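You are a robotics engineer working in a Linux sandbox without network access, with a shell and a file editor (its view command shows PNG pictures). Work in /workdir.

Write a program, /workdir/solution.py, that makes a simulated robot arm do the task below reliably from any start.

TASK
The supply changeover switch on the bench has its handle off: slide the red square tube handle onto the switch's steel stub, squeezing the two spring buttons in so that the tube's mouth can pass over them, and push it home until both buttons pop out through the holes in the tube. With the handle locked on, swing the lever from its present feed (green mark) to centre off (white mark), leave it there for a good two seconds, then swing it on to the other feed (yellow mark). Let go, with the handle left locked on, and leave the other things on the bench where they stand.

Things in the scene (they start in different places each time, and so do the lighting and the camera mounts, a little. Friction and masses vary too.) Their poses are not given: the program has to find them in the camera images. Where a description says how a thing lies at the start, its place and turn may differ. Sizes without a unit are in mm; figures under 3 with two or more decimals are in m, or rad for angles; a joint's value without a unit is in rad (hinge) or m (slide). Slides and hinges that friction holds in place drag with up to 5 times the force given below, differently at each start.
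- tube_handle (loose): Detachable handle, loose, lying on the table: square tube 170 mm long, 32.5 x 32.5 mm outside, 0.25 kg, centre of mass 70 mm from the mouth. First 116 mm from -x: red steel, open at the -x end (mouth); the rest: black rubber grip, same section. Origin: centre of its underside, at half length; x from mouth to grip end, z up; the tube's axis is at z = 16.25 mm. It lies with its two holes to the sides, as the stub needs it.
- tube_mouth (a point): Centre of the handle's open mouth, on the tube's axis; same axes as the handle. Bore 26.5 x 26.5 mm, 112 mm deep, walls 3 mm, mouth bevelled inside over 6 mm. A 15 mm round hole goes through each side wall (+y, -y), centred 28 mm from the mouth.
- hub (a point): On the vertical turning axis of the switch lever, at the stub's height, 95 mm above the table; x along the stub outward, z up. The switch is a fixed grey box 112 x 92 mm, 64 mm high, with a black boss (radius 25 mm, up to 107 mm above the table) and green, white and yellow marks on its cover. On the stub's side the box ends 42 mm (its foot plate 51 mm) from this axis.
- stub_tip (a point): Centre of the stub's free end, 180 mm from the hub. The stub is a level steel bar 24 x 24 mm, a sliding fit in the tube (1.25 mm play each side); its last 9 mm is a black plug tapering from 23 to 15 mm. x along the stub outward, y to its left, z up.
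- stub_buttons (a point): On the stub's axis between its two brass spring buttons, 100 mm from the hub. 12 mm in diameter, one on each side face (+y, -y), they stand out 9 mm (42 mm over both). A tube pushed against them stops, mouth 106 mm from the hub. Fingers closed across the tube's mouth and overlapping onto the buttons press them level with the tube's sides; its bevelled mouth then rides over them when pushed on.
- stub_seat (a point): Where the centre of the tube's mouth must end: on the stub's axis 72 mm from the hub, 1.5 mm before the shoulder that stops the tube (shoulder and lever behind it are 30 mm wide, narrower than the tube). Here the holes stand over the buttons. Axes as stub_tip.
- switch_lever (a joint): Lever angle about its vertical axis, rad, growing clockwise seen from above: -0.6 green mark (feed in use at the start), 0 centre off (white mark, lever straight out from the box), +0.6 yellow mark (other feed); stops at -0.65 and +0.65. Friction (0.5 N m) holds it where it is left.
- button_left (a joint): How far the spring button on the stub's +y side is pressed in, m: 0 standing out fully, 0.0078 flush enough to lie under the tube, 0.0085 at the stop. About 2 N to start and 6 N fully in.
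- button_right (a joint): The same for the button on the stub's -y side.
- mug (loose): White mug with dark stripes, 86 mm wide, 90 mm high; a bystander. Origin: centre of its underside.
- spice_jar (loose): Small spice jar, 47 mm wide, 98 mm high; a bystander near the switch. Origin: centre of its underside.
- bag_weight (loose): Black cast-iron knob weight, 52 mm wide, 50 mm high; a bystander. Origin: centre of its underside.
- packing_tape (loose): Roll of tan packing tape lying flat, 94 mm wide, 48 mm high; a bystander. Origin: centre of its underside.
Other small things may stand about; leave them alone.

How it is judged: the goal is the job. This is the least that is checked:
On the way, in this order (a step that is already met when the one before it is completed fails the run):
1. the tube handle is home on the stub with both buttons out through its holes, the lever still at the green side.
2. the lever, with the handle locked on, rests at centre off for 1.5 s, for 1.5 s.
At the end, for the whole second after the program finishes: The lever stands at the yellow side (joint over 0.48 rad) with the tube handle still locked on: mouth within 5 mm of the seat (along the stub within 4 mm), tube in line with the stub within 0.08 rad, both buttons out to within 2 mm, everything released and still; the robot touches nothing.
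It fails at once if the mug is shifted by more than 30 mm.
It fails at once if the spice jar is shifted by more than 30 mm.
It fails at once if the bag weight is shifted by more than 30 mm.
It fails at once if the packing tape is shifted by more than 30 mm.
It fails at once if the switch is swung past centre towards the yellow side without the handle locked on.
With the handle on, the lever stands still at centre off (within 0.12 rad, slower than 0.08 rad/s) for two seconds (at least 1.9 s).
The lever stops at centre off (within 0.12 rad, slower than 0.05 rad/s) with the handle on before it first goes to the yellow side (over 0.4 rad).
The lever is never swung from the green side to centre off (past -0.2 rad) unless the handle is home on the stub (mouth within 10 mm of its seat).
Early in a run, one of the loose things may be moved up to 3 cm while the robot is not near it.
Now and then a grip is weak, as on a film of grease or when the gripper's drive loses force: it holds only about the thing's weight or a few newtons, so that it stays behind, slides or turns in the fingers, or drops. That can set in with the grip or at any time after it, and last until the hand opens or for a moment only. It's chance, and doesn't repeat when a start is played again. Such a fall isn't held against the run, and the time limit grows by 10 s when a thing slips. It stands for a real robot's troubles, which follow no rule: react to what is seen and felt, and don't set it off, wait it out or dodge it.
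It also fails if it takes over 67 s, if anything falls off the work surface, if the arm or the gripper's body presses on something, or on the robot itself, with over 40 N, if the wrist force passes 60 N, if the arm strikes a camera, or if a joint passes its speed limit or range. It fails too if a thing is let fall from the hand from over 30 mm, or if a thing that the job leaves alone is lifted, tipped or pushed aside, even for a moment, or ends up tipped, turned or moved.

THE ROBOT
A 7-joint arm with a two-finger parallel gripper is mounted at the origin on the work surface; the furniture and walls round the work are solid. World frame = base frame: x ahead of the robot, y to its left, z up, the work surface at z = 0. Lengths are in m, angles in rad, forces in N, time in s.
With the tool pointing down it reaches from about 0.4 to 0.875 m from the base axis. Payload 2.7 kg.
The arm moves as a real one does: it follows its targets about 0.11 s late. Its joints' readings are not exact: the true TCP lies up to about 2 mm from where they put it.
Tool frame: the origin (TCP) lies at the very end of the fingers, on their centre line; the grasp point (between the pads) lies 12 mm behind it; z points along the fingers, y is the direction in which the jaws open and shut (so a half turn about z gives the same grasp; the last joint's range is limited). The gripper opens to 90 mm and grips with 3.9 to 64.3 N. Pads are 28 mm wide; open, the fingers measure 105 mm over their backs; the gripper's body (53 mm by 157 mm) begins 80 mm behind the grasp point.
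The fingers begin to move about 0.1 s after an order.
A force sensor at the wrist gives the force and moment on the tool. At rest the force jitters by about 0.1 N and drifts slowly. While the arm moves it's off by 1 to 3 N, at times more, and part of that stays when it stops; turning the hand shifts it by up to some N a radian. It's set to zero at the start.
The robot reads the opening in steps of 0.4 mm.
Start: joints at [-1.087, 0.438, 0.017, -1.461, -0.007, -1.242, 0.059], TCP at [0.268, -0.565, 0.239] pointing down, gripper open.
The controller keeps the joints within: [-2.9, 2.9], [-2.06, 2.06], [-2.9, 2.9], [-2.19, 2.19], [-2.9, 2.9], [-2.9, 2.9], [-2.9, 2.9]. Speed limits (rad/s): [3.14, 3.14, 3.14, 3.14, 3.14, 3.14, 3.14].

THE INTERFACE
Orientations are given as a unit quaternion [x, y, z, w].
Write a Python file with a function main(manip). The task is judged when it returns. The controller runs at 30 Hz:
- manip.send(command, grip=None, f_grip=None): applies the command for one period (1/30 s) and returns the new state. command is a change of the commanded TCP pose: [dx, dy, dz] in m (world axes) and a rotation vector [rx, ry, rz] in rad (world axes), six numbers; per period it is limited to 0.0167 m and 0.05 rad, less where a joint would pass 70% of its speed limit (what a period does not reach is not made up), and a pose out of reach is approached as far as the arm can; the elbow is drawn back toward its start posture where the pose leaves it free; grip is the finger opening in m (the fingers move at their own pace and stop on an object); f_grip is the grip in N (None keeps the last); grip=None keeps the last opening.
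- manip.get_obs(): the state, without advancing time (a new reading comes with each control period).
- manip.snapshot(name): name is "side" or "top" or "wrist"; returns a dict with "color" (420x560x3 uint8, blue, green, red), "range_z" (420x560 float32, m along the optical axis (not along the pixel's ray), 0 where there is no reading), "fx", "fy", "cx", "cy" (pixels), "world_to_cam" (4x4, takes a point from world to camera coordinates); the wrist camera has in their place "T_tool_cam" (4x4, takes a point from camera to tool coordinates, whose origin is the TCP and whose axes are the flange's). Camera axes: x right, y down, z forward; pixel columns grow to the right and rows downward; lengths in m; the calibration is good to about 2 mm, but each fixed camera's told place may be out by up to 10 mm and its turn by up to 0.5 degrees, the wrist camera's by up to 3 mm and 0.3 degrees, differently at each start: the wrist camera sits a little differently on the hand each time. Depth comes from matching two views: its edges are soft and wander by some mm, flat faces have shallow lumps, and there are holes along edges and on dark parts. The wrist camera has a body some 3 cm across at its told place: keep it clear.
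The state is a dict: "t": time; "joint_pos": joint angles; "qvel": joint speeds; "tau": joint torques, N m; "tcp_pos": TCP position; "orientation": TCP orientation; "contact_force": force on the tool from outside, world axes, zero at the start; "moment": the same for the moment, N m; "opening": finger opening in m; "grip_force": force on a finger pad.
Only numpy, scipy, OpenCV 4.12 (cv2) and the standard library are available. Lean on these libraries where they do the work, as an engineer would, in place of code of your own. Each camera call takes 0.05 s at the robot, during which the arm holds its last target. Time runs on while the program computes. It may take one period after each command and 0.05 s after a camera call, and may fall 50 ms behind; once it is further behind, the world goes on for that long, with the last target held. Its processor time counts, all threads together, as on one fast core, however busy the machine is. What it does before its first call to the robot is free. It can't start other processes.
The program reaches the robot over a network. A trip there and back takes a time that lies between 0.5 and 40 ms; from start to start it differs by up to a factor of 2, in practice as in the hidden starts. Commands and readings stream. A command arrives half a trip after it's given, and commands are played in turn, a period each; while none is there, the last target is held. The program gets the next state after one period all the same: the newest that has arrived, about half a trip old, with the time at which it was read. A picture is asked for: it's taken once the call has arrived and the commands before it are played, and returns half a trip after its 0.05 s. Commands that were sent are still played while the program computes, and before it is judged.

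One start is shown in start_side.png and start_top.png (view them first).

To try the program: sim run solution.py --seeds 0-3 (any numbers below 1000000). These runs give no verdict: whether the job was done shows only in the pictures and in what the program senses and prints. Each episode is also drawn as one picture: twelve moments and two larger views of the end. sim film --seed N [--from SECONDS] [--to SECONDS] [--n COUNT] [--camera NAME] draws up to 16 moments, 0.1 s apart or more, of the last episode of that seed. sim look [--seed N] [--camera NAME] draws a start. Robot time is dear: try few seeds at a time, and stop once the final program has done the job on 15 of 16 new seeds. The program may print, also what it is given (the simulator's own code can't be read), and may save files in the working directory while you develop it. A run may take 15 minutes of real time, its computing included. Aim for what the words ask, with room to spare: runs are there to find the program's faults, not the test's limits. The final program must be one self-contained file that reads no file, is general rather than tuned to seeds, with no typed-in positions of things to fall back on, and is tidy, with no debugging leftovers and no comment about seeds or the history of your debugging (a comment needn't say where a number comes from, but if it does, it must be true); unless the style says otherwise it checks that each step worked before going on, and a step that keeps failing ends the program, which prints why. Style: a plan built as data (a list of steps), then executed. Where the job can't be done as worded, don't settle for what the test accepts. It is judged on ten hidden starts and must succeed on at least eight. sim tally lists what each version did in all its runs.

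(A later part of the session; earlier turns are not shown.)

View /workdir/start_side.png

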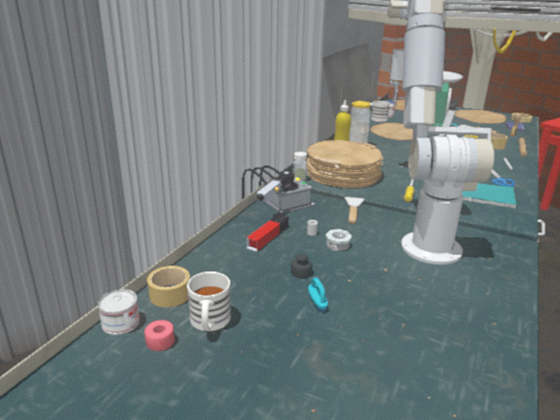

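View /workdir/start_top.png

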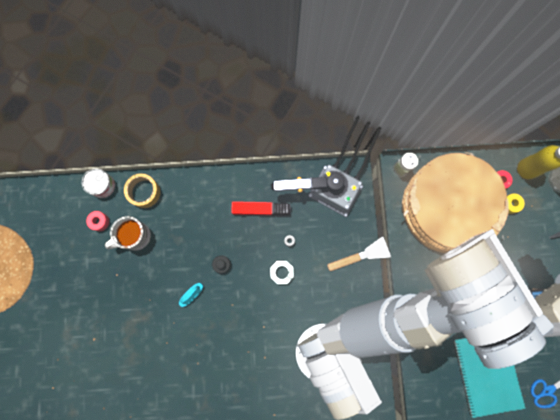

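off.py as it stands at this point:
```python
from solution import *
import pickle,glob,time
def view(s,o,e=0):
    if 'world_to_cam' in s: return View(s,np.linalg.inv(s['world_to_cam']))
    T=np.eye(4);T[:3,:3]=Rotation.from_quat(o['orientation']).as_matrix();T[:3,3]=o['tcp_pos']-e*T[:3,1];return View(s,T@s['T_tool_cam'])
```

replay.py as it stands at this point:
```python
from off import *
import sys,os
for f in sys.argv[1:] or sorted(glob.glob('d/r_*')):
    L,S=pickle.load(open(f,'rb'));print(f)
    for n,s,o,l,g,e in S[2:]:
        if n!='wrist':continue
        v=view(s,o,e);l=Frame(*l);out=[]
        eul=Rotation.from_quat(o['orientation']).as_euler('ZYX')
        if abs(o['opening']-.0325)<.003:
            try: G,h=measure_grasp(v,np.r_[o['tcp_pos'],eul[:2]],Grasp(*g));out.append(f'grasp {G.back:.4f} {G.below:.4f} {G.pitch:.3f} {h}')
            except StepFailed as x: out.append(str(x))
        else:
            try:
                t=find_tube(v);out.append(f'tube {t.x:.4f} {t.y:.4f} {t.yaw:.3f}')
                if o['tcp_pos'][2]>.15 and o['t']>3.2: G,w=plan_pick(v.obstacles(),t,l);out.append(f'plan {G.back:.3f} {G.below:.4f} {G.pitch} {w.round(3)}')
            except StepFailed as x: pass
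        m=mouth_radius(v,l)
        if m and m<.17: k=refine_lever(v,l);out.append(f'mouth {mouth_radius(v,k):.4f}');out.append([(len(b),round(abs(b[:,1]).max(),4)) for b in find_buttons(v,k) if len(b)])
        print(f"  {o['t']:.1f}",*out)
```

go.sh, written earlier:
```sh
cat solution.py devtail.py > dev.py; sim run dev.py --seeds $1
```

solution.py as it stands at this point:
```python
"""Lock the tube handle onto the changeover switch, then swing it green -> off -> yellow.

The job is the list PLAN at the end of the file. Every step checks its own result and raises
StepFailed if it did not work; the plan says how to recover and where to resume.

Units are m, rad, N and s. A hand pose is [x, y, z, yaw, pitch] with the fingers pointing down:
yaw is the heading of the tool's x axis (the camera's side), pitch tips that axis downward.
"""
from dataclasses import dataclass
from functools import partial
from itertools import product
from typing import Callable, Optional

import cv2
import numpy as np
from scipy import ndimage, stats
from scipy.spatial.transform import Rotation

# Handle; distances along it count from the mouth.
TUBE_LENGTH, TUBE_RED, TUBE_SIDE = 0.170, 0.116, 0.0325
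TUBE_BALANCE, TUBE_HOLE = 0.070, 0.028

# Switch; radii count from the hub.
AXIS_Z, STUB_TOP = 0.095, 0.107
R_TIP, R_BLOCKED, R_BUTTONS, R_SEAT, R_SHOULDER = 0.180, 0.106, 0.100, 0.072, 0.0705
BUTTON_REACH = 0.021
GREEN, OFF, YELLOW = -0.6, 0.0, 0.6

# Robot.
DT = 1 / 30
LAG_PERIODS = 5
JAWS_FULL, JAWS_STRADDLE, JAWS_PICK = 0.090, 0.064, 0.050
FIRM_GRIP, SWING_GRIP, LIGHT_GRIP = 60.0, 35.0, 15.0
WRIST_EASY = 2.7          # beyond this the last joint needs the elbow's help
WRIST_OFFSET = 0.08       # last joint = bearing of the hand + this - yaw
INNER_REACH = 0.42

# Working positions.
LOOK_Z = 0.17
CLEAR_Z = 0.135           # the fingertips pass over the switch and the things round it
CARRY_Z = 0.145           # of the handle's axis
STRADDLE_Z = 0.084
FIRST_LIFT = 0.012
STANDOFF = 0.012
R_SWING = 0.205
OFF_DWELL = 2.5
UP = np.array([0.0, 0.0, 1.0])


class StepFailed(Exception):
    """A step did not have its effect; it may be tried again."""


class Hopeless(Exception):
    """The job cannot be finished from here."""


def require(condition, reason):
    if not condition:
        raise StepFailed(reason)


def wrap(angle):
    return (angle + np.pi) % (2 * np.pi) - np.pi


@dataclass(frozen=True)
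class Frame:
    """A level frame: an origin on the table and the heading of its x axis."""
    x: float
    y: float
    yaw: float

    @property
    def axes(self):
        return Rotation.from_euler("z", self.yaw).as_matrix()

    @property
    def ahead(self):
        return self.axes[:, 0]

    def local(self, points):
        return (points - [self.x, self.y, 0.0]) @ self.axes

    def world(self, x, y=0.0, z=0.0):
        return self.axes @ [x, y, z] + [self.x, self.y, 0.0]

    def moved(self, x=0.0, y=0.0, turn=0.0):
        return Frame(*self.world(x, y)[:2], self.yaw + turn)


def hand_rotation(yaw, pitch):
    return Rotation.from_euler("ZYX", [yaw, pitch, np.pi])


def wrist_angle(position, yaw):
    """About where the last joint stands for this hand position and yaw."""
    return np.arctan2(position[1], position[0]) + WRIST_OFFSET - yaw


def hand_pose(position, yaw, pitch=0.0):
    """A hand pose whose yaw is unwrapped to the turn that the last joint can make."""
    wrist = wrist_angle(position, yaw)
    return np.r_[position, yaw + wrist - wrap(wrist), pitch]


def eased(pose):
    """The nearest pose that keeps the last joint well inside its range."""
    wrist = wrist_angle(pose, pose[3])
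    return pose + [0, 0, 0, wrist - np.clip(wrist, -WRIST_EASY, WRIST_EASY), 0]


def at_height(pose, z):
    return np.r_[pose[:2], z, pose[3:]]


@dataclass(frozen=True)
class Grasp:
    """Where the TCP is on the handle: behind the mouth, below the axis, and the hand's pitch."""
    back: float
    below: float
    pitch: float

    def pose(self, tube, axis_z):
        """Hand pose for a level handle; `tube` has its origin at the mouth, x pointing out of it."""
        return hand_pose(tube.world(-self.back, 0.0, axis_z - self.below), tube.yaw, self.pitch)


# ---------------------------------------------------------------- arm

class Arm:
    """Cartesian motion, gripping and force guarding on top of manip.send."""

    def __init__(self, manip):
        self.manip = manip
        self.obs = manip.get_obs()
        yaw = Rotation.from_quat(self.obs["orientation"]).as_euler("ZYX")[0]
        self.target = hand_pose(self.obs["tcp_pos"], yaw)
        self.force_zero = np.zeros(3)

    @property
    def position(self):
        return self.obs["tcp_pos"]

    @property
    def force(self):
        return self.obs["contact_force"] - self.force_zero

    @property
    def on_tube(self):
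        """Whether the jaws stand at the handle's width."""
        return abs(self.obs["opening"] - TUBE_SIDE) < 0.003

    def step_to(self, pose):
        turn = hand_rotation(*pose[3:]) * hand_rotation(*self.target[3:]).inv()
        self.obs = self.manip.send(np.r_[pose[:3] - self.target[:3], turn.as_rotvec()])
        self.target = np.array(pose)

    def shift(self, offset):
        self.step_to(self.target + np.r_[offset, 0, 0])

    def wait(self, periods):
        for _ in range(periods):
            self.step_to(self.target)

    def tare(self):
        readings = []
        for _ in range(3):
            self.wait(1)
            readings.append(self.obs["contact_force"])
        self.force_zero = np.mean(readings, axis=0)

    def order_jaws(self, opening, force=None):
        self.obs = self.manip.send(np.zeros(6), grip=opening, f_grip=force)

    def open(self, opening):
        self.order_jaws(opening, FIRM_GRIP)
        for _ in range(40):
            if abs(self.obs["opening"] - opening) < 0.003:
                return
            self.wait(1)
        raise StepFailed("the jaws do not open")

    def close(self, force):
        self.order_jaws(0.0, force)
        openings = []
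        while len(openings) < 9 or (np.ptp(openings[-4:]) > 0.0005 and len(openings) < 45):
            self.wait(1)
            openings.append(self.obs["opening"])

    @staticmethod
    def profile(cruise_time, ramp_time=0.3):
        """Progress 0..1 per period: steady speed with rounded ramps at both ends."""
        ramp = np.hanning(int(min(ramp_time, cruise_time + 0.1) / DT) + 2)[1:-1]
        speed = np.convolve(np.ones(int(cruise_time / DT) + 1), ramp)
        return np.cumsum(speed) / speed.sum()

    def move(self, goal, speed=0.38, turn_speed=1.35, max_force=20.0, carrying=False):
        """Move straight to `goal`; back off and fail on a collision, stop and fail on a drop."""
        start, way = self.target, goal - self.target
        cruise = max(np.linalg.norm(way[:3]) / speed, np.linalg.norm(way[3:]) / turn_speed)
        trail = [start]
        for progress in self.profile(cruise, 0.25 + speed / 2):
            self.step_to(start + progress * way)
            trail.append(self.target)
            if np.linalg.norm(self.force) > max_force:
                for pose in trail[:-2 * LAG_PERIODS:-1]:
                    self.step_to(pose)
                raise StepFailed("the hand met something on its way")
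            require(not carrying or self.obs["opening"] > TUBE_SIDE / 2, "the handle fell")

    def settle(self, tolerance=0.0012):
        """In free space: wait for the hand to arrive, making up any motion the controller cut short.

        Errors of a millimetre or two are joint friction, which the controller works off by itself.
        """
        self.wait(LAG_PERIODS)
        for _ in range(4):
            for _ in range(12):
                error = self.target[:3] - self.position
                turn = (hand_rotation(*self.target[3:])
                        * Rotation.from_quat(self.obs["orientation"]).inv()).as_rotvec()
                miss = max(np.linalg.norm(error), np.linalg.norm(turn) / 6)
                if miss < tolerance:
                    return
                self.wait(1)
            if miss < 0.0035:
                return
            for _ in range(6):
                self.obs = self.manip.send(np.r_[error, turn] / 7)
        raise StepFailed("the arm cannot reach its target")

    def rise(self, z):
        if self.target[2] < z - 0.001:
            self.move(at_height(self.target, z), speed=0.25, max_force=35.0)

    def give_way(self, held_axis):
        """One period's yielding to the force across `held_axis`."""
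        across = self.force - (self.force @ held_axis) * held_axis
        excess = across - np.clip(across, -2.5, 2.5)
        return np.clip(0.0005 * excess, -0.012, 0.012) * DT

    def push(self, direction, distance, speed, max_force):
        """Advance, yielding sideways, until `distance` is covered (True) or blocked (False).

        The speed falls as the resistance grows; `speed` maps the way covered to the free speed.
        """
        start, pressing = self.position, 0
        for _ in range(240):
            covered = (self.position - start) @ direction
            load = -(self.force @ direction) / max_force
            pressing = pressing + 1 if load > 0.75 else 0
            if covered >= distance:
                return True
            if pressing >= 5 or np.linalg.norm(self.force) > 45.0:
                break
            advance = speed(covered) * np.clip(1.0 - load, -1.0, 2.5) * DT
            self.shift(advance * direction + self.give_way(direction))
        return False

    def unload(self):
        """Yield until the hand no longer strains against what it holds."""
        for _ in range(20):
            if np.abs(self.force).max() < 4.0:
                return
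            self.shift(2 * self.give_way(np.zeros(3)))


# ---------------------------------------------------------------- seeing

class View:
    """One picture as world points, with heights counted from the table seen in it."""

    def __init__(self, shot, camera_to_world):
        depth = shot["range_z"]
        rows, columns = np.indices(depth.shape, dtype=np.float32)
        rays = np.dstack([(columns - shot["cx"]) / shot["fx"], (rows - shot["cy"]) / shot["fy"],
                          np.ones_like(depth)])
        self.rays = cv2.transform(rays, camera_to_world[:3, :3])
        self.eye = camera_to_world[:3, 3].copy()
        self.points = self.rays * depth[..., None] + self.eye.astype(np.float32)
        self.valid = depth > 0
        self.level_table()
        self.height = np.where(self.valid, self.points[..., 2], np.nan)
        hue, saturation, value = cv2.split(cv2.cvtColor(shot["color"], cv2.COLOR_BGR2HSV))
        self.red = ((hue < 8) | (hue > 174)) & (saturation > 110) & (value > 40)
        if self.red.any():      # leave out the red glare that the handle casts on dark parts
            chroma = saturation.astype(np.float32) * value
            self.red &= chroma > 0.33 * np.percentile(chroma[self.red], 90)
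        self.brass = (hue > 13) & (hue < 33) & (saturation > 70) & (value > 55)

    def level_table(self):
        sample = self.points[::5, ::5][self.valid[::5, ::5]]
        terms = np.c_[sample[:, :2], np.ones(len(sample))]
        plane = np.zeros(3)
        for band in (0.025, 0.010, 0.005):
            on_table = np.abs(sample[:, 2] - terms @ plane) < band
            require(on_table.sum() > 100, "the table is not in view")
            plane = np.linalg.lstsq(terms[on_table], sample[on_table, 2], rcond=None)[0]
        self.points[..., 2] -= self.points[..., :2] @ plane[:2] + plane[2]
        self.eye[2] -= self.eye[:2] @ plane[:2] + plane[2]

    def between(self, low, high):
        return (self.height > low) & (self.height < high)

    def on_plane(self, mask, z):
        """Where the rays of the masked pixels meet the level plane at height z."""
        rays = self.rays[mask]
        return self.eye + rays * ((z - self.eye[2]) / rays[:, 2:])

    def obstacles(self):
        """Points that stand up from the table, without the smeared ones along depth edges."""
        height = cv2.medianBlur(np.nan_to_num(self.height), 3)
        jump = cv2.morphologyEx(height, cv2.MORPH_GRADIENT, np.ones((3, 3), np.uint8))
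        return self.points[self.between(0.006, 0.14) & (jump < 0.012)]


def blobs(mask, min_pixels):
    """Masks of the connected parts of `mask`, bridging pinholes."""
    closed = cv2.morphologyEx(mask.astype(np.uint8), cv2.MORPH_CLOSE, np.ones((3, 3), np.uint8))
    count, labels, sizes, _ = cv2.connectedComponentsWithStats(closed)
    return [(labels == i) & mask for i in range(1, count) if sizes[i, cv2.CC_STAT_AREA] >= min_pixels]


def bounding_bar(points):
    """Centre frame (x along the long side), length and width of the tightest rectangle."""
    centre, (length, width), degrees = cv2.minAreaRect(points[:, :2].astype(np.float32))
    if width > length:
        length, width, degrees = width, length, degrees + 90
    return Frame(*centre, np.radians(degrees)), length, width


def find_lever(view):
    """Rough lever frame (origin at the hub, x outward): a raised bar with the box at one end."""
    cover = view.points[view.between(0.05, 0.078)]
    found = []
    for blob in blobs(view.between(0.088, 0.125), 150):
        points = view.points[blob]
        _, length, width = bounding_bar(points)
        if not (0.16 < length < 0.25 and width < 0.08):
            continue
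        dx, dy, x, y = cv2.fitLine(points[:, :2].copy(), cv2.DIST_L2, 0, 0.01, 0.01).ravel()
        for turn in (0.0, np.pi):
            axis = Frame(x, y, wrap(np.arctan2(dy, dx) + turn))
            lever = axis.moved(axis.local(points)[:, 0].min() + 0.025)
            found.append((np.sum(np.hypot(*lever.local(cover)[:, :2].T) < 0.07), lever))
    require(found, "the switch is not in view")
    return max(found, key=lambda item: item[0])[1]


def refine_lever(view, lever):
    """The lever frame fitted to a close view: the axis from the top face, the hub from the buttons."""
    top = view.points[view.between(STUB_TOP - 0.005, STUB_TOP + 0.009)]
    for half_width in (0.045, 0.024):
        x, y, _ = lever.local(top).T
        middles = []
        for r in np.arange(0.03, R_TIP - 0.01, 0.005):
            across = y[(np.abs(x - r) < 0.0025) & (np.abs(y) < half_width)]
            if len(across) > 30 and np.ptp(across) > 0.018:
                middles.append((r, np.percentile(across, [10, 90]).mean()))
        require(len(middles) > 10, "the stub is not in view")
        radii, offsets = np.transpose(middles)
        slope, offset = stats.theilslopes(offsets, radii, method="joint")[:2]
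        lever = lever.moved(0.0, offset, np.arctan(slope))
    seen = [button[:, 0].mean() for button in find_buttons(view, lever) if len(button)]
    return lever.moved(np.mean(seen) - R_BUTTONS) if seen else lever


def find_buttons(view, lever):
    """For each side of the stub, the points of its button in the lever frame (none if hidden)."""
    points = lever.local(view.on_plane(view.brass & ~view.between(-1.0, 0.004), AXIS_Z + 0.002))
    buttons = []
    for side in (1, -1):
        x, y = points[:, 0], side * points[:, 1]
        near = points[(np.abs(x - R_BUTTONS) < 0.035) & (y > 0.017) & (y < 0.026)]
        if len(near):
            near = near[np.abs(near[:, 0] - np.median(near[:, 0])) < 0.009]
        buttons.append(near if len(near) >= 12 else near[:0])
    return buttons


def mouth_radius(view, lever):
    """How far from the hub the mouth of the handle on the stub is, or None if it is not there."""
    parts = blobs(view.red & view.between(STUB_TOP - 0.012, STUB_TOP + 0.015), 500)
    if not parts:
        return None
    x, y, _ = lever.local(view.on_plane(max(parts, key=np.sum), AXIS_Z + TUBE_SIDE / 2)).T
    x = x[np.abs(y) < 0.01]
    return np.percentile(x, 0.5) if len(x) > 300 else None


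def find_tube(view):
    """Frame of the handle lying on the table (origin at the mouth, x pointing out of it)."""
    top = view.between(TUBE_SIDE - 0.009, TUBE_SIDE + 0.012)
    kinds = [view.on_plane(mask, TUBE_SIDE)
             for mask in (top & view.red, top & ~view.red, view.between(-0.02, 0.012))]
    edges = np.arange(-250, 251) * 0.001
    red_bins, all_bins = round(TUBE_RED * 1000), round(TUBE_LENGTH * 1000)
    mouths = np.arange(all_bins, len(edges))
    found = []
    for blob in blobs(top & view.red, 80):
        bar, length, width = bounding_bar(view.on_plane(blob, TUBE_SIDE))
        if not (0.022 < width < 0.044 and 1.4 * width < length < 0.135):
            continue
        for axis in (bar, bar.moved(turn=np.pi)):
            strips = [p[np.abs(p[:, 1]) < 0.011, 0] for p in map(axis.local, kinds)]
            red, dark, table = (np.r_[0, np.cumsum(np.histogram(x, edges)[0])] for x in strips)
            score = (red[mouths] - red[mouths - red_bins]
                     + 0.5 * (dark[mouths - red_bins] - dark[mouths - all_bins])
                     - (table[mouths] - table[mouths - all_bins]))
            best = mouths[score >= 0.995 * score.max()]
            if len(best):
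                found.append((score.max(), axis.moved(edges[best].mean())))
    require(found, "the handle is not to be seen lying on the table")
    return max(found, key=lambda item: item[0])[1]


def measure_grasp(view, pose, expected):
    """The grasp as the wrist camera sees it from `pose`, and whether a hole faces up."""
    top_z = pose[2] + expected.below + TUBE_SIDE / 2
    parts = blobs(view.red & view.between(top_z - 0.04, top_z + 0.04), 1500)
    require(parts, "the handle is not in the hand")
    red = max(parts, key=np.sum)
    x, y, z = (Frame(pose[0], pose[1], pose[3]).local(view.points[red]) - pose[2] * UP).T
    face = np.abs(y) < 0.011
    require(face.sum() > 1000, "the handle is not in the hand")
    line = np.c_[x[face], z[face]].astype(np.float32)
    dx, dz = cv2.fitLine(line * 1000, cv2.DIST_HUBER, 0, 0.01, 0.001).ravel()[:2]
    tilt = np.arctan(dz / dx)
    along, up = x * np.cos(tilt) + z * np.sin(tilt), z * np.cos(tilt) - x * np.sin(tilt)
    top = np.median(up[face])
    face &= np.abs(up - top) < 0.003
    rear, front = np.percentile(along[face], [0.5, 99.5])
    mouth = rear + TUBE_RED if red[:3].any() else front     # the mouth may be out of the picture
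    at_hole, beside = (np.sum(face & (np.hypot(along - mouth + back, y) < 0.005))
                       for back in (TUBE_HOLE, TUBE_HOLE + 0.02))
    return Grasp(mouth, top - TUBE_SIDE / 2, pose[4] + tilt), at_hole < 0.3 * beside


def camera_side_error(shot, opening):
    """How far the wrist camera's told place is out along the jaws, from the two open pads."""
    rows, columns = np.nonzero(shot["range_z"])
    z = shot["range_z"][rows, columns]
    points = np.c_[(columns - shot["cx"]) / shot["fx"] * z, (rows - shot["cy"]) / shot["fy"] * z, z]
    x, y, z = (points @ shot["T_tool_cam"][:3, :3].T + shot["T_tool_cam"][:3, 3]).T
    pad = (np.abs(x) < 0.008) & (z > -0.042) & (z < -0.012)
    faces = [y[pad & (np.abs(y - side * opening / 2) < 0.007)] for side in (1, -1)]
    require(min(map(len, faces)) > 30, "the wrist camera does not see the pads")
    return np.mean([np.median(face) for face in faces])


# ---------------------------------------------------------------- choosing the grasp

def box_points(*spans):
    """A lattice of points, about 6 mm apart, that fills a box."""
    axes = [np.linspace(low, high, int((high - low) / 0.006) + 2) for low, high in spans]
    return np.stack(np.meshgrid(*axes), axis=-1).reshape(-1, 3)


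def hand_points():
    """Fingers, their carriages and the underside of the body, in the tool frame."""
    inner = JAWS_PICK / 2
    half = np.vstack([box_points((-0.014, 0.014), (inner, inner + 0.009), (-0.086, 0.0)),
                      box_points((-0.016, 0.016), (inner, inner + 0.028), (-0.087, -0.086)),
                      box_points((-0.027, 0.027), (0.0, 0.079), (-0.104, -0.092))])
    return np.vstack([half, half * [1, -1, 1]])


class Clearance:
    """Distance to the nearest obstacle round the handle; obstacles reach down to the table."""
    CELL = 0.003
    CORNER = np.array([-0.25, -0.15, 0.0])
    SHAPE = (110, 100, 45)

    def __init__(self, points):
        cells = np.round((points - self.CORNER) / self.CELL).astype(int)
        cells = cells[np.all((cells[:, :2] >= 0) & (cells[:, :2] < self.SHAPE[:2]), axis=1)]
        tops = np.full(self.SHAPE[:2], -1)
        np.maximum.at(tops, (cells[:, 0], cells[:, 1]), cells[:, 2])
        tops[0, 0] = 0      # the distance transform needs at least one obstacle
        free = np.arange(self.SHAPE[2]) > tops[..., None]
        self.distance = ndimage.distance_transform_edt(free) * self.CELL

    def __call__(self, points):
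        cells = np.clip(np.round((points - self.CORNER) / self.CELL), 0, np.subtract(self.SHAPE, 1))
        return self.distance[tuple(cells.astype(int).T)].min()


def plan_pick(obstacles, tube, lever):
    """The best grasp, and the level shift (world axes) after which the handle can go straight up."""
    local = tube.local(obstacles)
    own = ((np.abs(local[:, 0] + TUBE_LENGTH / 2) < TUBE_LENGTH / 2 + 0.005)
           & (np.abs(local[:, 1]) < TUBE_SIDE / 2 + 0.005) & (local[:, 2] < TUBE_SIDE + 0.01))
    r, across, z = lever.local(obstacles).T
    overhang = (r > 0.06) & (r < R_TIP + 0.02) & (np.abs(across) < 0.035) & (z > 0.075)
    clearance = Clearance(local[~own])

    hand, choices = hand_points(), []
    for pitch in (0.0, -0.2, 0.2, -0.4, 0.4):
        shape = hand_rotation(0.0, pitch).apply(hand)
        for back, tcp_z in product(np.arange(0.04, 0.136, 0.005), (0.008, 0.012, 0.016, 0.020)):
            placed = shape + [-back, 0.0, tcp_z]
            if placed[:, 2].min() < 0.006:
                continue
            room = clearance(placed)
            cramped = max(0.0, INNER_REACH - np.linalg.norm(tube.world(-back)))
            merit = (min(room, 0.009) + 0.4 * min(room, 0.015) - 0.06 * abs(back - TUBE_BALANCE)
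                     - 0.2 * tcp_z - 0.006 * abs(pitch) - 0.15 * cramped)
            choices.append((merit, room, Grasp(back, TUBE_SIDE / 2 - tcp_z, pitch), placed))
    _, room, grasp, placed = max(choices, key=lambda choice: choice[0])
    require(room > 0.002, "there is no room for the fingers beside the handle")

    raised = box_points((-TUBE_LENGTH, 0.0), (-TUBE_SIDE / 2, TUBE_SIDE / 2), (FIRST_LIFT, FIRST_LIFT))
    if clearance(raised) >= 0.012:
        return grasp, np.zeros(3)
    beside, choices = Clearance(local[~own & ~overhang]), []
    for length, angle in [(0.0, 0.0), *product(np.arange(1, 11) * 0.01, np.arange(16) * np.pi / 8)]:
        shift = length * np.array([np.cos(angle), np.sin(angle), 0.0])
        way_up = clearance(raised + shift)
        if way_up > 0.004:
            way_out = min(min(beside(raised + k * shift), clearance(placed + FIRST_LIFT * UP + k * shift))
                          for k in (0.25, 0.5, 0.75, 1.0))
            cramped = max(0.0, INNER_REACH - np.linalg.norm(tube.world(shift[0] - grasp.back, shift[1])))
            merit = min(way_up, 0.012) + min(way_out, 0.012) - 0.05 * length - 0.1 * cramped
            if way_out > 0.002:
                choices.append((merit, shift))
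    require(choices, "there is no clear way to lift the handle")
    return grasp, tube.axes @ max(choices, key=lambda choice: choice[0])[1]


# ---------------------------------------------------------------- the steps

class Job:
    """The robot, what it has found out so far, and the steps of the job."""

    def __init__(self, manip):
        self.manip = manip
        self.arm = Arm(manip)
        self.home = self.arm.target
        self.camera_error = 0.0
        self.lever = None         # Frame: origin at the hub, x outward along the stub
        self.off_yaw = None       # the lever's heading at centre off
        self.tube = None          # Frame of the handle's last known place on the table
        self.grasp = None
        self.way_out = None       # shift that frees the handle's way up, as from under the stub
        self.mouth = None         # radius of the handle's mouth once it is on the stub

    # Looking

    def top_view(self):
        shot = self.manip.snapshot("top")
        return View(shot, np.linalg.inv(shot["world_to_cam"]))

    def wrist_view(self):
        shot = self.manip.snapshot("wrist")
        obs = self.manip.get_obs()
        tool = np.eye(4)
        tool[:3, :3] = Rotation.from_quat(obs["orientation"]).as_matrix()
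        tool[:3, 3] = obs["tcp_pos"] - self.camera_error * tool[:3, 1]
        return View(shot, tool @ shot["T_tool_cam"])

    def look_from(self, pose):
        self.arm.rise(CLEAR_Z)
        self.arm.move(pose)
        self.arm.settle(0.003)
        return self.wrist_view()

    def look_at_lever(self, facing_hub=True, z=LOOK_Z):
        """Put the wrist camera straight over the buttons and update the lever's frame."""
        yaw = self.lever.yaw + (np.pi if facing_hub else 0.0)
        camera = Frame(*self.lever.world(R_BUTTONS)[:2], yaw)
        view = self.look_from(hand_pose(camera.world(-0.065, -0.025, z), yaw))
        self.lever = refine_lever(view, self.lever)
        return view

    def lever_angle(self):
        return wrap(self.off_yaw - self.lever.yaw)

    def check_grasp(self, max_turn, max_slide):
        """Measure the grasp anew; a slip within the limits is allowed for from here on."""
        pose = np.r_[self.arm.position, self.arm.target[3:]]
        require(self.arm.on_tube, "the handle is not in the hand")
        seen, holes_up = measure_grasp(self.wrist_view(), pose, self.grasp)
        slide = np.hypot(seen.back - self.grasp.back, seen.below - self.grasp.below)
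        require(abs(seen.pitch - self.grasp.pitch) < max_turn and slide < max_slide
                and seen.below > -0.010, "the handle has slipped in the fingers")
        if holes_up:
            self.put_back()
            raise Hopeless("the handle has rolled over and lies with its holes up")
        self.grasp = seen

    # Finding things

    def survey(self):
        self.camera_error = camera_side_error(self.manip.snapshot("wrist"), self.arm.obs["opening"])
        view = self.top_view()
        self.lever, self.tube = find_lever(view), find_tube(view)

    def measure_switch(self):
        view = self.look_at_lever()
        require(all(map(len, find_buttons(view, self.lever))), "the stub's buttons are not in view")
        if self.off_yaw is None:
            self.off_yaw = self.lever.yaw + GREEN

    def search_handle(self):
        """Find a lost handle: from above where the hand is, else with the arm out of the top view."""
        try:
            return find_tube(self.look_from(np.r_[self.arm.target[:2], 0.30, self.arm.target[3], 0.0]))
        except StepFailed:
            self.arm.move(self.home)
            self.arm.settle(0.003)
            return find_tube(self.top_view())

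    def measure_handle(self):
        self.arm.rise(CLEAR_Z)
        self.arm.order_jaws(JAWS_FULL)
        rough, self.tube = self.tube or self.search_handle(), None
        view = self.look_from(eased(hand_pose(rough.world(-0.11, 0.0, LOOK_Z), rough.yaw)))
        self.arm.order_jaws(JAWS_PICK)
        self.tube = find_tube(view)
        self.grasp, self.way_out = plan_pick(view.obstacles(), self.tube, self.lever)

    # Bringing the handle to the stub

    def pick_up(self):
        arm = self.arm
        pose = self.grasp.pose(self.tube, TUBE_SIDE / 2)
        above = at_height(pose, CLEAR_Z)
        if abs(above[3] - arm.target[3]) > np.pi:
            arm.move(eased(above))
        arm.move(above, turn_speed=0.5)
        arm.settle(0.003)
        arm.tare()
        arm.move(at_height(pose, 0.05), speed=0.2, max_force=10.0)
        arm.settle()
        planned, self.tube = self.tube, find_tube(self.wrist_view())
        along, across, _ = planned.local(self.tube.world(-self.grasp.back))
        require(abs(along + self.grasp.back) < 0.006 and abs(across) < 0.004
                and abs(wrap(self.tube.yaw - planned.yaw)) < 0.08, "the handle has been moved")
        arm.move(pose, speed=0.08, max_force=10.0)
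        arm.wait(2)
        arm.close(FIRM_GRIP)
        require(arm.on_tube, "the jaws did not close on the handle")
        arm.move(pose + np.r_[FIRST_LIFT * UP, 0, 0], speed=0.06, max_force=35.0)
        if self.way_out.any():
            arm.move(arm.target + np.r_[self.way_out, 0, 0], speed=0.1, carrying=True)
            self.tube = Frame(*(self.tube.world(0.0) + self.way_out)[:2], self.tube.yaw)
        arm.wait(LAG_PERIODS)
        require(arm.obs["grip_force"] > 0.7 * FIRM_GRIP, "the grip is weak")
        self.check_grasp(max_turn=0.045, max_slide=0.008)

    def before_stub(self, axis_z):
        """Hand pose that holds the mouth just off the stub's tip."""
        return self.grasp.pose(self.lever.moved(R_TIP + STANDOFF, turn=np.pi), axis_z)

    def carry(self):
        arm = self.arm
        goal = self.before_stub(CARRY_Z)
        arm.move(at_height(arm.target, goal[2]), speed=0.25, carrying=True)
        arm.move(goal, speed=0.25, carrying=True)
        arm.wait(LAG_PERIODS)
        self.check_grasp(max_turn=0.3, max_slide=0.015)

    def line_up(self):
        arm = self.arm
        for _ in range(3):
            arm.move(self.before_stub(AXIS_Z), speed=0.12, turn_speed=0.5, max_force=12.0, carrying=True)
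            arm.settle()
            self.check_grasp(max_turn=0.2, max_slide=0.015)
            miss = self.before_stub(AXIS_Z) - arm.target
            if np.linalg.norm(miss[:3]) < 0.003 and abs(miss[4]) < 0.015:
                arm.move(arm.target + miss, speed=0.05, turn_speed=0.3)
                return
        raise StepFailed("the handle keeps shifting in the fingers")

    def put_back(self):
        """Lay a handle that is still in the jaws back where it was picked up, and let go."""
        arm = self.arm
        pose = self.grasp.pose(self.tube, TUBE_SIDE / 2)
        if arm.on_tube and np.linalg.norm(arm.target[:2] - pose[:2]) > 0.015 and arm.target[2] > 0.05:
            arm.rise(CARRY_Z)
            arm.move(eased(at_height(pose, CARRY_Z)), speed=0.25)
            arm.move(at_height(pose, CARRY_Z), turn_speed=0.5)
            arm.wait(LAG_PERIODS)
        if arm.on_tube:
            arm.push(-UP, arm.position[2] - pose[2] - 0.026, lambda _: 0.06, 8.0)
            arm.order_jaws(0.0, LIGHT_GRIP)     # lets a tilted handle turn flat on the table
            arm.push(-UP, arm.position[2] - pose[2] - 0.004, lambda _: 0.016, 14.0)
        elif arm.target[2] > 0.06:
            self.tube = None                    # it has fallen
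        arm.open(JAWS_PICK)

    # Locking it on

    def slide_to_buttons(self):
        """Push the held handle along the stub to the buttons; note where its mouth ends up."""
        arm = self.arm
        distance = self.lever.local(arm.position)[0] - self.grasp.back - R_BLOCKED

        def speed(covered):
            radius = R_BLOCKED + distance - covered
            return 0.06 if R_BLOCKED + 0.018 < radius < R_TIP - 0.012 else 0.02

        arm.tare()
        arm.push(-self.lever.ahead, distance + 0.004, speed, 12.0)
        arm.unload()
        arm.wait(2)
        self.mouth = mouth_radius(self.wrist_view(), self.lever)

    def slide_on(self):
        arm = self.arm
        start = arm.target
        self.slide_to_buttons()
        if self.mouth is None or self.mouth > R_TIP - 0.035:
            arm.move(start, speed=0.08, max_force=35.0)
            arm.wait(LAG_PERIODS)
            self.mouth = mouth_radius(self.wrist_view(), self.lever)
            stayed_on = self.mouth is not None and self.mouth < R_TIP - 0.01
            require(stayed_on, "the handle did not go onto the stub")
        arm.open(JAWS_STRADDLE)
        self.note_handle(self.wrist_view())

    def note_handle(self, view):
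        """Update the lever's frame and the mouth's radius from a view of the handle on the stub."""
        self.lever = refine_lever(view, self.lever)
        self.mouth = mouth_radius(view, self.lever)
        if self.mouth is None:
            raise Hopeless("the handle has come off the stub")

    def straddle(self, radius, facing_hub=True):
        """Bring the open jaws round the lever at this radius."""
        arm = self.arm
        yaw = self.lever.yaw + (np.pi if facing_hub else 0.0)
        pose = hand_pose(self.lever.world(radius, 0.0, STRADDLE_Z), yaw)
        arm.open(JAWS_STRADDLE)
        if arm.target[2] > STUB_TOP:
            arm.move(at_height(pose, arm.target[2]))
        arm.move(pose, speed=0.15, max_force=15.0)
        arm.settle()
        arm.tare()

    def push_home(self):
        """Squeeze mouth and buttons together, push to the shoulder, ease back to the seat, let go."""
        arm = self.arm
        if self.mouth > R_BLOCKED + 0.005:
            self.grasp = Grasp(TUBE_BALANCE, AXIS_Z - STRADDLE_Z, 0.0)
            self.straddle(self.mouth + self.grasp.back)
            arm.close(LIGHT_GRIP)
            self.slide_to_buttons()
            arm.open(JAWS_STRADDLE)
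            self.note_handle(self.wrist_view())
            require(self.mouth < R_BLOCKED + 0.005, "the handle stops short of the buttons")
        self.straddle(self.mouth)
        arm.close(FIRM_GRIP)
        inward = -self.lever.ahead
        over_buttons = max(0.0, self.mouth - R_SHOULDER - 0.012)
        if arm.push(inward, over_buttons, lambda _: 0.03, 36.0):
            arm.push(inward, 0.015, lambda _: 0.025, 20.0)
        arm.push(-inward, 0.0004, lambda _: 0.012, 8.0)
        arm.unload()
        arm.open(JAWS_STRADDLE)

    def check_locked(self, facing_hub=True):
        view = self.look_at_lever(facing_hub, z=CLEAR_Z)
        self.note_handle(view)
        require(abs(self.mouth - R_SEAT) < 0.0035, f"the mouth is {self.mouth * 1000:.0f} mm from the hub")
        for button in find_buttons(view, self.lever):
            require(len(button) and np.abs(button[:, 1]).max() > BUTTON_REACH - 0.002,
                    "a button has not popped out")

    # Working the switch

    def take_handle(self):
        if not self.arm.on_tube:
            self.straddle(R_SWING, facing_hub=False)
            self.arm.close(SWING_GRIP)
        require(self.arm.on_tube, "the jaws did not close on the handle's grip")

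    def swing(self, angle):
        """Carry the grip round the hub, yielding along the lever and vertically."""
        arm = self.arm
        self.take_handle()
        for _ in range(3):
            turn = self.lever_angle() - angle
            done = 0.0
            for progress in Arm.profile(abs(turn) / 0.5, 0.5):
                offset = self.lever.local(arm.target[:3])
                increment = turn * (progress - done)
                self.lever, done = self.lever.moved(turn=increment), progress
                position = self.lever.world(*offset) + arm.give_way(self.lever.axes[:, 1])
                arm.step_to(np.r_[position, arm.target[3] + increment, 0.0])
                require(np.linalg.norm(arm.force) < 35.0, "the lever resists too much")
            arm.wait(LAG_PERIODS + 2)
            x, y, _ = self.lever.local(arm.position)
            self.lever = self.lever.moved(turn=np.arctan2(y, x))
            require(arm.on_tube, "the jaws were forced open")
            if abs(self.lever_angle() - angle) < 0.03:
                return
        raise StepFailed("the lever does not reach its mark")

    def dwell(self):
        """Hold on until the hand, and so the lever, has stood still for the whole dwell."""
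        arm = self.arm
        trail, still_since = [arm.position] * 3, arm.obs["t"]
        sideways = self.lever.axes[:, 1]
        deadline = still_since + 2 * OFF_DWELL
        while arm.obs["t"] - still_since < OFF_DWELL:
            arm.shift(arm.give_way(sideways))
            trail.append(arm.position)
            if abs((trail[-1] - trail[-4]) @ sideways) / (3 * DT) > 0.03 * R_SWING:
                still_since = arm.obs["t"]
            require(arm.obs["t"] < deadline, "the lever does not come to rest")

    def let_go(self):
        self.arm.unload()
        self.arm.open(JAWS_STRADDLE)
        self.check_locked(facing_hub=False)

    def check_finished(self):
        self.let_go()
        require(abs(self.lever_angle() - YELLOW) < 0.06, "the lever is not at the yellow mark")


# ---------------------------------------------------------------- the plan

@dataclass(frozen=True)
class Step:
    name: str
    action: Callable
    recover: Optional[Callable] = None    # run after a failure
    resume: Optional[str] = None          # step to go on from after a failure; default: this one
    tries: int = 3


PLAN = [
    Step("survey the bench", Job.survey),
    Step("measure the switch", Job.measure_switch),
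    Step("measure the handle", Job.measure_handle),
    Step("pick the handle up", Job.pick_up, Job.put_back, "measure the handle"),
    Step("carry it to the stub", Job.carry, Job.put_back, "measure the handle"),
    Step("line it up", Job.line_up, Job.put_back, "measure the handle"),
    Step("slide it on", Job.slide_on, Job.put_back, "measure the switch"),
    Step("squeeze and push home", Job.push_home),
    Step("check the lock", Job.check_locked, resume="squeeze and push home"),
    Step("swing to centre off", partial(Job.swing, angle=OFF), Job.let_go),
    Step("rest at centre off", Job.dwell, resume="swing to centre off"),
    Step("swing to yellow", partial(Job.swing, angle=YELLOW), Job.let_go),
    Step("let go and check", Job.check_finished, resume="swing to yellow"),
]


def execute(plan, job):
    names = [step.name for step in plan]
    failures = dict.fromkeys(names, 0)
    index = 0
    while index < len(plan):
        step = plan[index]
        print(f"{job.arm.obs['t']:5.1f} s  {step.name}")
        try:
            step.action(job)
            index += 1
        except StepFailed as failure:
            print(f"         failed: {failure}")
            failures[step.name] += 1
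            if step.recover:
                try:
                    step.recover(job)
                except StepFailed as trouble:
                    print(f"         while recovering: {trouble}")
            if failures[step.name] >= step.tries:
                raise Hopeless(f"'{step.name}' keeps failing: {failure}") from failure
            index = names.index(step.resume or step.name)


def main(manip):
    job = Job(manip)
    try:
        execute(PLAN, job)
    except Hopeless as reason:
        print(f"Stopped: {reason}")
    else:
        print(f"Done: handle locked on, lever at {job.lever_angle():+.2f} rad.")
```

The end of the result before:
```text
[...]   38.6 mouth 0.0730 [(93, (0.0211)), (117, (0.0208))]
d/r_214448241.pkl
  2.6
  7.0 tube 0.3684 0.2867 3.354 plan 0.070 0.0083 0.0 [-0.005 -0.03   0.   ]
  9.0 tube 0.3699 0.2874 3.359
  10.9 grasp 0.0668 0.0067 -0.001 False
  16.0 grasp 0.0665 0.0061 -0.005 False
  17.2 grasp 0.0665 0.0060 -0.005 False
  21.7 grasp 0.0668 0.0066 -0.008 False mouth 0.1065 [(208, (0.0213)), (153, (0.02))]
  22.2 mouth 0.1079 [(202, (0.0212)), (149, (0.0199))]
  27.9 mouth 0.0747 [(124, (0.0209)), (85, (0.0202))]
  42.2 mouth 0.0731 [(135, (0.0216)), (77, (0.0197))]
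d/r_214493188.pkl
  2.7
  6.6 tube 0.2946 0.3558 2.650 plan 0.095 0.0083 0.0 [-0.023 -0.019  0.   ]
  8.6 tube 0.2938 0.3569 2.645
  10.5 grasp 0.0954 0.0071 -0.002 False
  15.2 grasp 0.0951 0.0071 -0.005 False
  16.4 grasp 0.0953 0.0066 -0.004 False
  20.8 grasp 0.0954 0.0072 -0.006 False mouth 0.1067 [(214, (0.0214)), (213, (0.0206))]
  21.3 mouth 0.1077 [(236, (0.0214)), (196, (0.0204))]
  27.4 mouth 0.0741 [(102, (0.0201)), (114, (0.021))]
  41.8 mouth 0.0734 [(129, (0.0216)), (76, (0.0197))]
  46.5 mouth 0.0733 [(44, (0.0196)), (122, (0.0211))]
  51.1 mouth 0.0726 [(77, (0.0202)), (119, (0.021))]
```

```bash
cd /workdir; python3 -c "
from off import *
I=[]
for f in ['d/r_214493188.pkl','d/r_214448241.pkl','d/r_214412627.pkl']:
    L,S=pickle.load(open(f,'rb'));n,s,o,l,g,e=S[3];v=view(s,o,e);t=find_tube(v);P=t.local(v.obstacles())
    im=np.zeros((600,660,3),'u1');u=((P[:,0]+.25)*2000).astype(int);w=((.15-P[:,1])*2000).astype(int);k=(u>0)&(u<659)&(w>0)&(w<599)
    c=cv2.applyColorMap((P[:,2]/.12*255).clip(0,255).astype('u1')[:,None],cv2.COLORMAP_TURBO)[:,0]
    for a in(0,1):
      for b in (0,1): im[w[k]+a,u[k]+b]=c[k]
    cv2.rectangle(im,(150,258),(510,342),(255,255,255));I.append(im)
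cv2.imwrite('m.png',np.hstack(I))"
```

View /workdir/m.png

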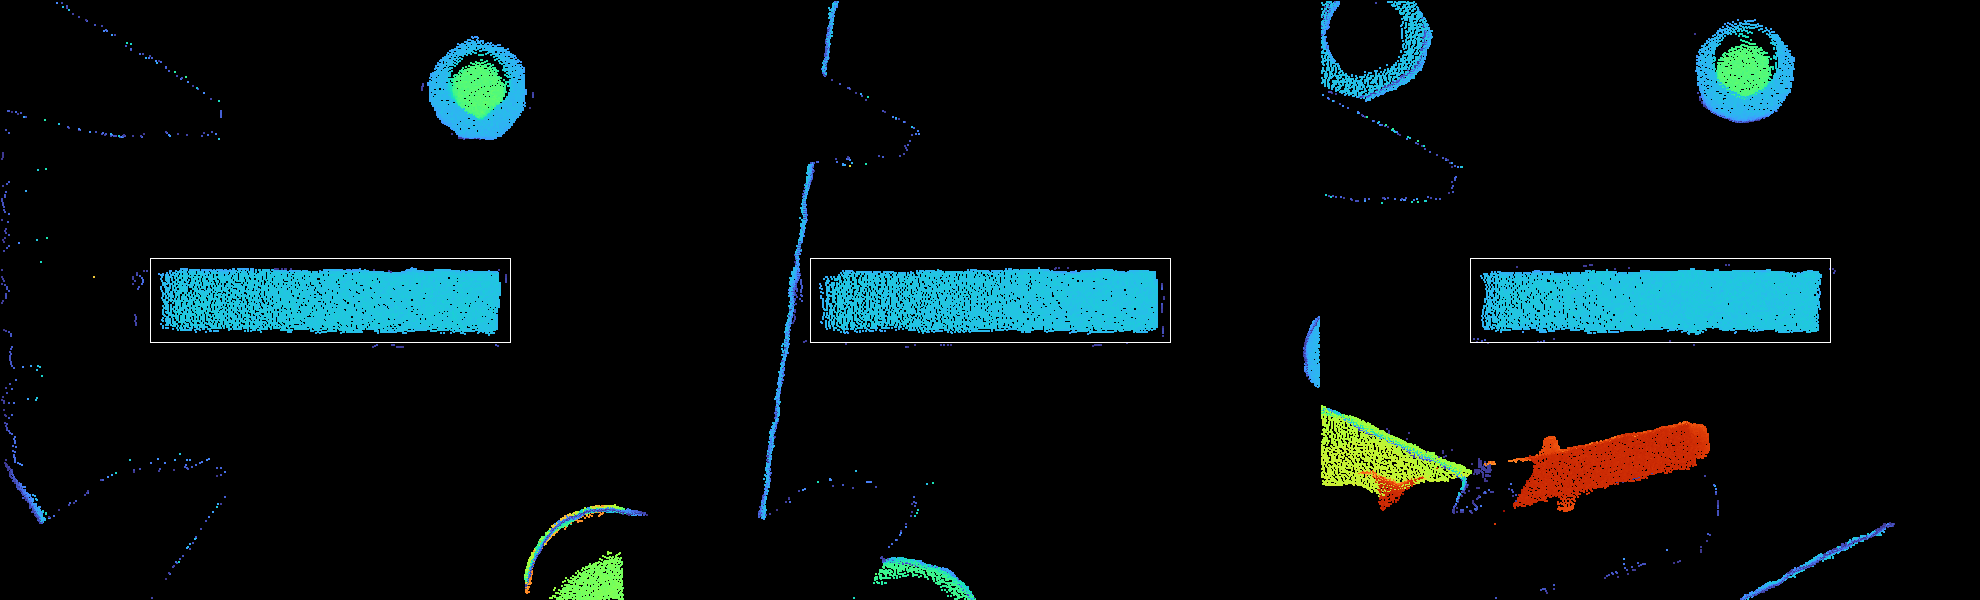

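```bash
cd /workdir; cat > ed.py <<'E'
s=open('solution.py').read()
def rep(a,b):
    global s
    assert s.count(a)==1,(s.count(a),a)
    s=s.replace(a,b)
def between(a,b,new):
    global s
    i=s.index(a);j=s.index(b,i);s=s[:i]+new+s[j:]
def save(): open('solution.py','w').write(s)
E
python3 - <<'E'
from ed import *
rep('''        return self.points[self.between(0.006, 0.14) & (jump < 0.012)]
''','''        solid = self.between(0.008, 0.14) & (jump < 0.012) & (np.abs(self.height - height) < 0.004)
        _, labels, sizes, _ = cv2.connectedComponentsWithStats(solid.astype(np.uint8))
        return self.points[solid & (sizes[labels, cv2.CC_STAT_AREA] >= 25)]
''')
rep('''        for button in find_buttons(view, self.lever):
            require(len(button) and np.abs(button[:, 1]).max() > BUTTON_REACH - 0.002,
                    "a button has not popped out")
''','''        left, right = find_buttons(view, self.lever)
        require(len(left) and len(right) and left[:, 1].max() - right[:, 1].min() > BUTTON_SPAN - 0.003,
                "a button has not popped out")
''')
rep("BUTTON_REACH = 0.021","BUTTON_SPAN = 0.042")
save()
E
python3 replay.py | grep plan; sh go.sh 1-7
```

```text
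  3.9 tube 0.4752 0.1406 5.390 plan 0.070 0.0083 0.0 [0.019 0.006 0.   ]
  3.9 tube 0.4547 0.1192 5.095 plan 0.110 0.0083 0.0 [-0.035  0.036  0.   ]
  16.3 tube 0.4096 0.1024 5.106 plan 0.110 0.0083 0.0 [0. 0. 0.]
  27.6 tube 0.4114 0.1015 5.103 plan 0.110 0.0083 0.0 [0. 0. 0.]
  5.6 tube 0.4365 0.2770 1.171 plan 0.050 0.0043 0.4 [0. 0. 0.]
  7.0 tube 0.3684 0.2867 3.354 plan 0.070 0.0083 0.0 [-0.02  -0.004  0.   ]
  6.6 tube 0.2946 0.3558 2.650 plan 0.070 0.0083 0.0 [0. 0. 0.]
seed 1: ran (37.25 s, 0.17 s of it while the program computed)
  peaks (forces smoothed over 0.04 s; joint_speed as a share of its limit): {'wrist_N': 17.99, 'joint_speed': 0.42}
  printed:
      0.0 s  survey the bench
                . camera_side_error -0.0023
                . find_lever 0.4252 0.0325 1.393
                . find_tube 0.4206 0.1406 5.079
      0.0 s  measure the switch
                . refine_lever 0.4342 0.0179 1.385
      2.8 s  measure the handle
                . find_tube 0.4544 0.1199 5.095
                . plan_pick 0.1100 0.0083 0.000[-0.035  0.036  0.   ]
      3.9 s  pick the handle up
                . find_tube 0.4545 0.1196 5.102
                . measure_grasp 0.1094 0.0076 -0.002
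      8.8 s  carry it to the stub
                . measure_grasp 0.1102 0.0077 0.000
     10.7 s  line it up
                . measure_grasp 0.1086 0.0075 0.001
     11.8 s  slide it on
                . mouth_radius 0.1066
                . refine_lever 0.4349 0.0187 1.388
                . mouth_radius 0.1076
     16.1 s  squeeze and push home
     21.2 s  check the lock
                . refine_lever 0.4340 0.0186 1.387
                . refine_lever 0.4339 0.0186 1.387
                . mouth_radius 0.073
     22.6 s  swing to centre off
     28.8 s  rest at centre off
     31.3 s  swing to yellow
     33.2 s  let go and check
                . refine_lever 0.4328 0.0171 0.170
                . refine_lever 0.4329 0.0166 0.173
                . mouth_radius 0.0734
    Done: handle locked on, lever at +0.61 rad.
    max|q| [1.087 0.626 0.372 2.142 0.115 1.242 2.336] d/r_214659606.pkl
seed 2: ran (34.77 s, 0.05 s of it while the program computed)
  peaks (forces smoothed over 0.04 s; joint_speed as a share of its limit): {'wrist_N': 18.95, 'joint_speed': 0.41}
  printed:
      0.0 s  survey the bench
                . camera_side_error 0.0004
                . find_lever 0.4532 -0.0900 1.628
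                . find_tube 0.4352 0.1853 5.305
      0.0 s  measure the switch
                . refine_lever 0.4500 -0.0903 1.646
      2.5 s  measure the handle
                . find_tube 0.4459 0.1944 5.354
                . plan_pick 0.0700 0.0083 0.000[0. 0. 0.]
      3.8 s  pick the handle up
                . find_tube 0.4448 0.1949 5.342
                . measure_grasp 0.0670 0.0077 -0.001
      7.2 s  carry it to the stub
                . measure_grasp 0.0676 0.0076 -0.002
      9.1 s  line it up
                . measure_grasp 0.0669 0.0076 0.002
     10.2 s  slide it on
                . mouth_radius 0.1071
                . refine_lever 0.4502 -0.0893 1.645
                . mouth_radius 0.1073
     14.5 s  squeeze and push home
     19.0 s  check the lock
                . refine_lever 0.4495 -0.0893 1.651
                . refine_lever 0.4495 -0.0893 1.651
                . mouth_radius 0.0737
     20.3 s  swing to centre off
     26.9 s  rest at centre off
     29.4 s  swing to yellow
     31.3 s  let go and check
                . refine_lever 0.4485 -0.0926 0.440
                . refine_lever 0.4485 -0.0927 0.441
                . mouth_radius 0.0717
    Done: handle locked on, lever at +0.61 rad.
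    max|q| [1.087 0.622 0.358 2.129 0.115 1.242 1.886] d/r_214663068.pkl
seed 3: ran (36.97 s, 0.05 s of it while the program computed)
  peaks (forces smoothed over 0.04 s; joint_speed as a share of its limit): {'wrist_N': 19.51, 'joint_speed': 0.41}
  printed:
      0.0 s  survey the bench
                . camera_side_error 0.0001
                . find_lever 0.4463 -0.0921 1.603
                . find_tube 0.4744 0.1695 5.840
      0.0 s  measure the switch
                . refine_lever 0.4501 -0.0817 1.596
      2.4 s  measure the handle
                . find_tube 0.4971 0.1659 5.783
                . plan_pick 0.0700 0.0083 0.000[0. 0. 0.]
      4.0 s  pick the handle up
                . find_tube 0.4963 0.1666 5.789
                . measure_grasp 0.0684 0.0076 -0.002
      7.9 s  carry it to the stub
                . measure_grasp 0.0685 0.0078 0.000
     10.1 s  line it up
                . measure_grasp 0.0682 0.0077 0.004
     11.2 s  slide it on
                . mouth_radius 0.1071
                . refine_lever 0.4496 -0.0810 1.589
                . mouth_radius 0.1072
     15.5 s  squeeze and push home
     20.7 s  check the lock
                . refine_lever 0.4502 -0.0807 1.610
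                . refine_lever 0.4501 -0.0807 1.610
                . mouth_radius 0.0738
     21.9 s  swing to centre off
     28.6 s  rest at centre off
     31.1 s  swing to yellow
     33.0 s  let go and check
                . refine_lever 0.4492 -0.0805 0.395
                . refine_lever 0.4492 -0.0805 0.395
                . mouth_radius 0.0736
    Done: handle locked on, lever at +0.60 rad.
    max|q| [1.087 0.626 0.309 2.133 0.119 1.242 1.92 ] d/r_214660808.pkl
seed 4: ran (36.71 s, 0.05 s of it while the program computed)
  peaks (forces smoothed over 0.04 s; joint_speed as a share of its limit): {'wrist_N': 18.79, 'joint_speed': 0.41}
  printed:
      0.0 s  survey the bench
                . camera_side_error 0.0
                . find_lever 0.4465 -0.0688 1.685
                . find_tube 0.4192 0.3124 5.110
      0.0 s  measure the switch
                . refine_lever 0.4587 -0.0711 1.703
      2.5 s  measure the handle
                . find_tube 0.4509 0.3021 5.149
                . plan_pick 0.0700 0.0083 0.000[0. 0. 0.]
      4.1 s  pick the handle up
                . find_tube 0.4507 0.3020 5.152
                . measure_grasp 0.0674 0.0076 -0.001
      7.8 s  carry it to the stub
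                . measure_grasp 0.0674 0.0074 -0.001
      9.9 s  line it up
                . measure_grasp 0.0673 0.0074 0.000
     11.0 s  slide it on
                . mouth_radius 0.107
                . refine_lever 0.4593 -0.0701 1.703
                . mouth_radius 0.1075
     15.3 s  squeeze and push home
     20.5 s  check the lock
                . refine_lever 0.4584 -0.0701 1.699
                . refine_lever 0.4584 -0.0701 1.699
                . mouth_radius 0.0734
     21.8 s  swing to centre off
     28.4 s  rest at centre off
     30.9 s  swing to yellow
     32.8 s  let go and check
                . refine_lever 0.4584 -0.0694 0.502
                . refine_lever 0.4583 -0.0695 0.502
                . mouth_radius 0.0734
    Done: handle locked on, lever at +0.60 rad.
    max|q| [1.087 0.625 0.38  2.158 0.14  1.242 2.196] d/r_214661463.pkl
seed 5: ran (37.35 s, 0.07 s of it while the program computed)
  peaks (forces smoothed over 0.04 s; joint_speed as a share of its limit): {'wrist_N': 17.95, 'joint_speed': 0.41}
  printed:
      0.0 s  survey the bench
                . camera_side_error 0.0007
                . find_lever 0.4792 -0.0316 1.481
                . find_tube 0.4451 0.2588 6.244
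      0.0 s  measure the switch
                . refine_lever 0.4829 -0.0367 1.491
      2.6 s  measure the handle
                . find_tube 0.4244 0.2695 6.211
                . plan_pick 0.0450 0.0043 0.000[0. 0. 0.]
      4.6 s  pick the handle up
                . find_tube 0.4236 0.2705 6.221
                . measure_grasp 0.0432 0.0034 -0.002
      8.5 s  carry it to the stub
                . measure_grasp 0.0430 0.0032 -0.001
     11.1 s  line it up
                . measure_grasp 0.0432 0.0030 0.003
     12.2 s  slide it on
                . mouth_radius 0.1072
                . refine_lever 0.4834 -0.0357 1.493
                . mouth_radius 0.1077
     16.6 s  squeeze and push home
     21.1 s  check the lock
                . refine_lever 0.4818 -0.0362 1.486
                . refine_lever 0.4818 -0.0362 1.486
                . mouth_radius 0.0741
     22.3 s  swing to centre off
     28.9 s  rest at centre off
     31.4 s  swing to yellow
     33.3 s  let go and check
                . refine_lever 0.4855 -0.0334 0.263
                . refine_lever 0.4855 -0.0331 0.261
                . mouth_radius 0.0736
    Done: handle locked on, lever at +0.63 rad.
    max|q| [1.087 0.683 0.322 2.091 0.152 1.242 2.079] d/r_214688934.pkl
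seed 6: ran (39.84 s, 0.05 s of it while the program computed)
  peaks (forces smoothed over 0.04 s; joint_speed as a share of its limit): {'wrist_N': 19.65, 'joint_speed': 0.41}
  printed:
      0.0 s  survey the bench
                . camera_side_error 0.0008
                . find_lever 0.4471 -0.0648 1.458
                . find_tube 0.4692 0.3971 1.218
      0.0 s  measure the switch
                . refine_lever 0.4522 -0.0655 1.472
      2.6 s  measure the handle
                . find_tube 0.4975 0.3977 1.192
                . plan_pick 0.0700 0.0083 0.000[0. 0. 0.]
      5.5 s  pick the handle up
                . find_tube 0.4978 0.3972 1.187
                . measure_grasp 0.0703 0.0072 -0.002
      9.4 s  carry it to the stub
                . measure_grasp 0.0705 0.0059 -0.001
     12.9 s  line it up
                . measure_grasp 0.0703 0.0064 0.003
     14.0 s  slide it on
                . mouth_radius 0.1071
                . refine_lever 0.4522 -0.0646 1.466
                . mouth_radius 0.1075
     18.6 s  squeeze and push home
     23.9 s  check the lock
                . refine_lever 0.4517 -0.0644 1.468
                . refine_lever 0.4518 -0.0644 1.468
                . mouth_radius 0.0736
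     25.2 s  swing to centre off
     31.4 s  rest at centre off
     33.9 s  swing to yellow
     35.9 s  let go and check
                . refine_lever 0.4518 -0.0642 0.273
                . refine_lever 0.4518 -0.0642 0.273
                . mouth_radius 0.0738
    Done: handle locked on, lever at +0.60 rad.
    max|q| [1.087 0.642 0.484 2.1   0.253 1.242 2.038] d/r_214689896.pkl
seed 7: ran (40.53 s, 0.12 s of it while the program computed)
  peaks (forces smoothed over 0.04 s; joint_speed as a share of its limit): {'wrist_N': 18.41, 'joint_speed': 0.42}
  printed:
      0.0 s  survey the bench
                . camera_side_error -0.0007
                . find_lever 0.4222 -0.0378 1.484
                . find_tube 0.4419 0.2903 1.832
      0.0 s  measure the switch
                . refine_lever 0.4218 -0.0388 1.453
      2.6 s  measure the handle
                . find_tube 0.4289 0.2845 1.797
                . plan_pick 0.0700 0.0083 0.000[ 0.02  -0.003  0.   ]
      5.9 s  pick the handle up
                . find_tube 0.4284 0.2838 1.803
                . measure_grasp 0.0700 0.0073 0.001
      9.9 s  carry it to the stub
                . measure_grasp 0.0700 0.0073 -0.002
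     13.9 s  line it up
                . measure_grasp 0.0708 0.0072 -0.000
     15.0 s  slide it on
                . mouth_radius 0.1063
                . refine_lever 0.4217 -0.0383 1.448
                . mouth_radius 0.1072
     19.5 s  squeeze and push home
     24.4 s  check the lock
                . refine_lever 0.4216 -0.0382 1.450
                . refine_lever 0.4216 -0.0382 1.450
                . mouth_radius 0.0733
     25.6 s  swing to centre off
     32.2 s  rest at centre off
     34.7 s  swing to yellow
     36.6 s  let go and check
                . refine_lever 0.4207 -0.0386 0.254
                . refine_lever 0.4207 -0.0385 0.253
                . mouth_radius 0.0739
    Done: handle locked on, lever at +0.60 rad.
    max|q| [1.087 0.594 0.533 2.153 0.278 1.242 2.085] d/r_214692205.pkl
seed 1 drawn, picture: /workdir/pics/film_16_1.png
seed 2 drawn, picture: /workdir/pics/film_16_2.png
seed 3 drawn, picture: /workdir/pics/film_16_3.png
seed 4 drawn, picture: /workdir/pics/film_16_4.png
seed 5 drawn, picture: /workdir/pics/film_16_5.png
seed 6 drawn, picture: /workdir/pics/film_16_6.png
seed 7 drawn, picture: /workdir/pics/film_16_7.png
7 run
```

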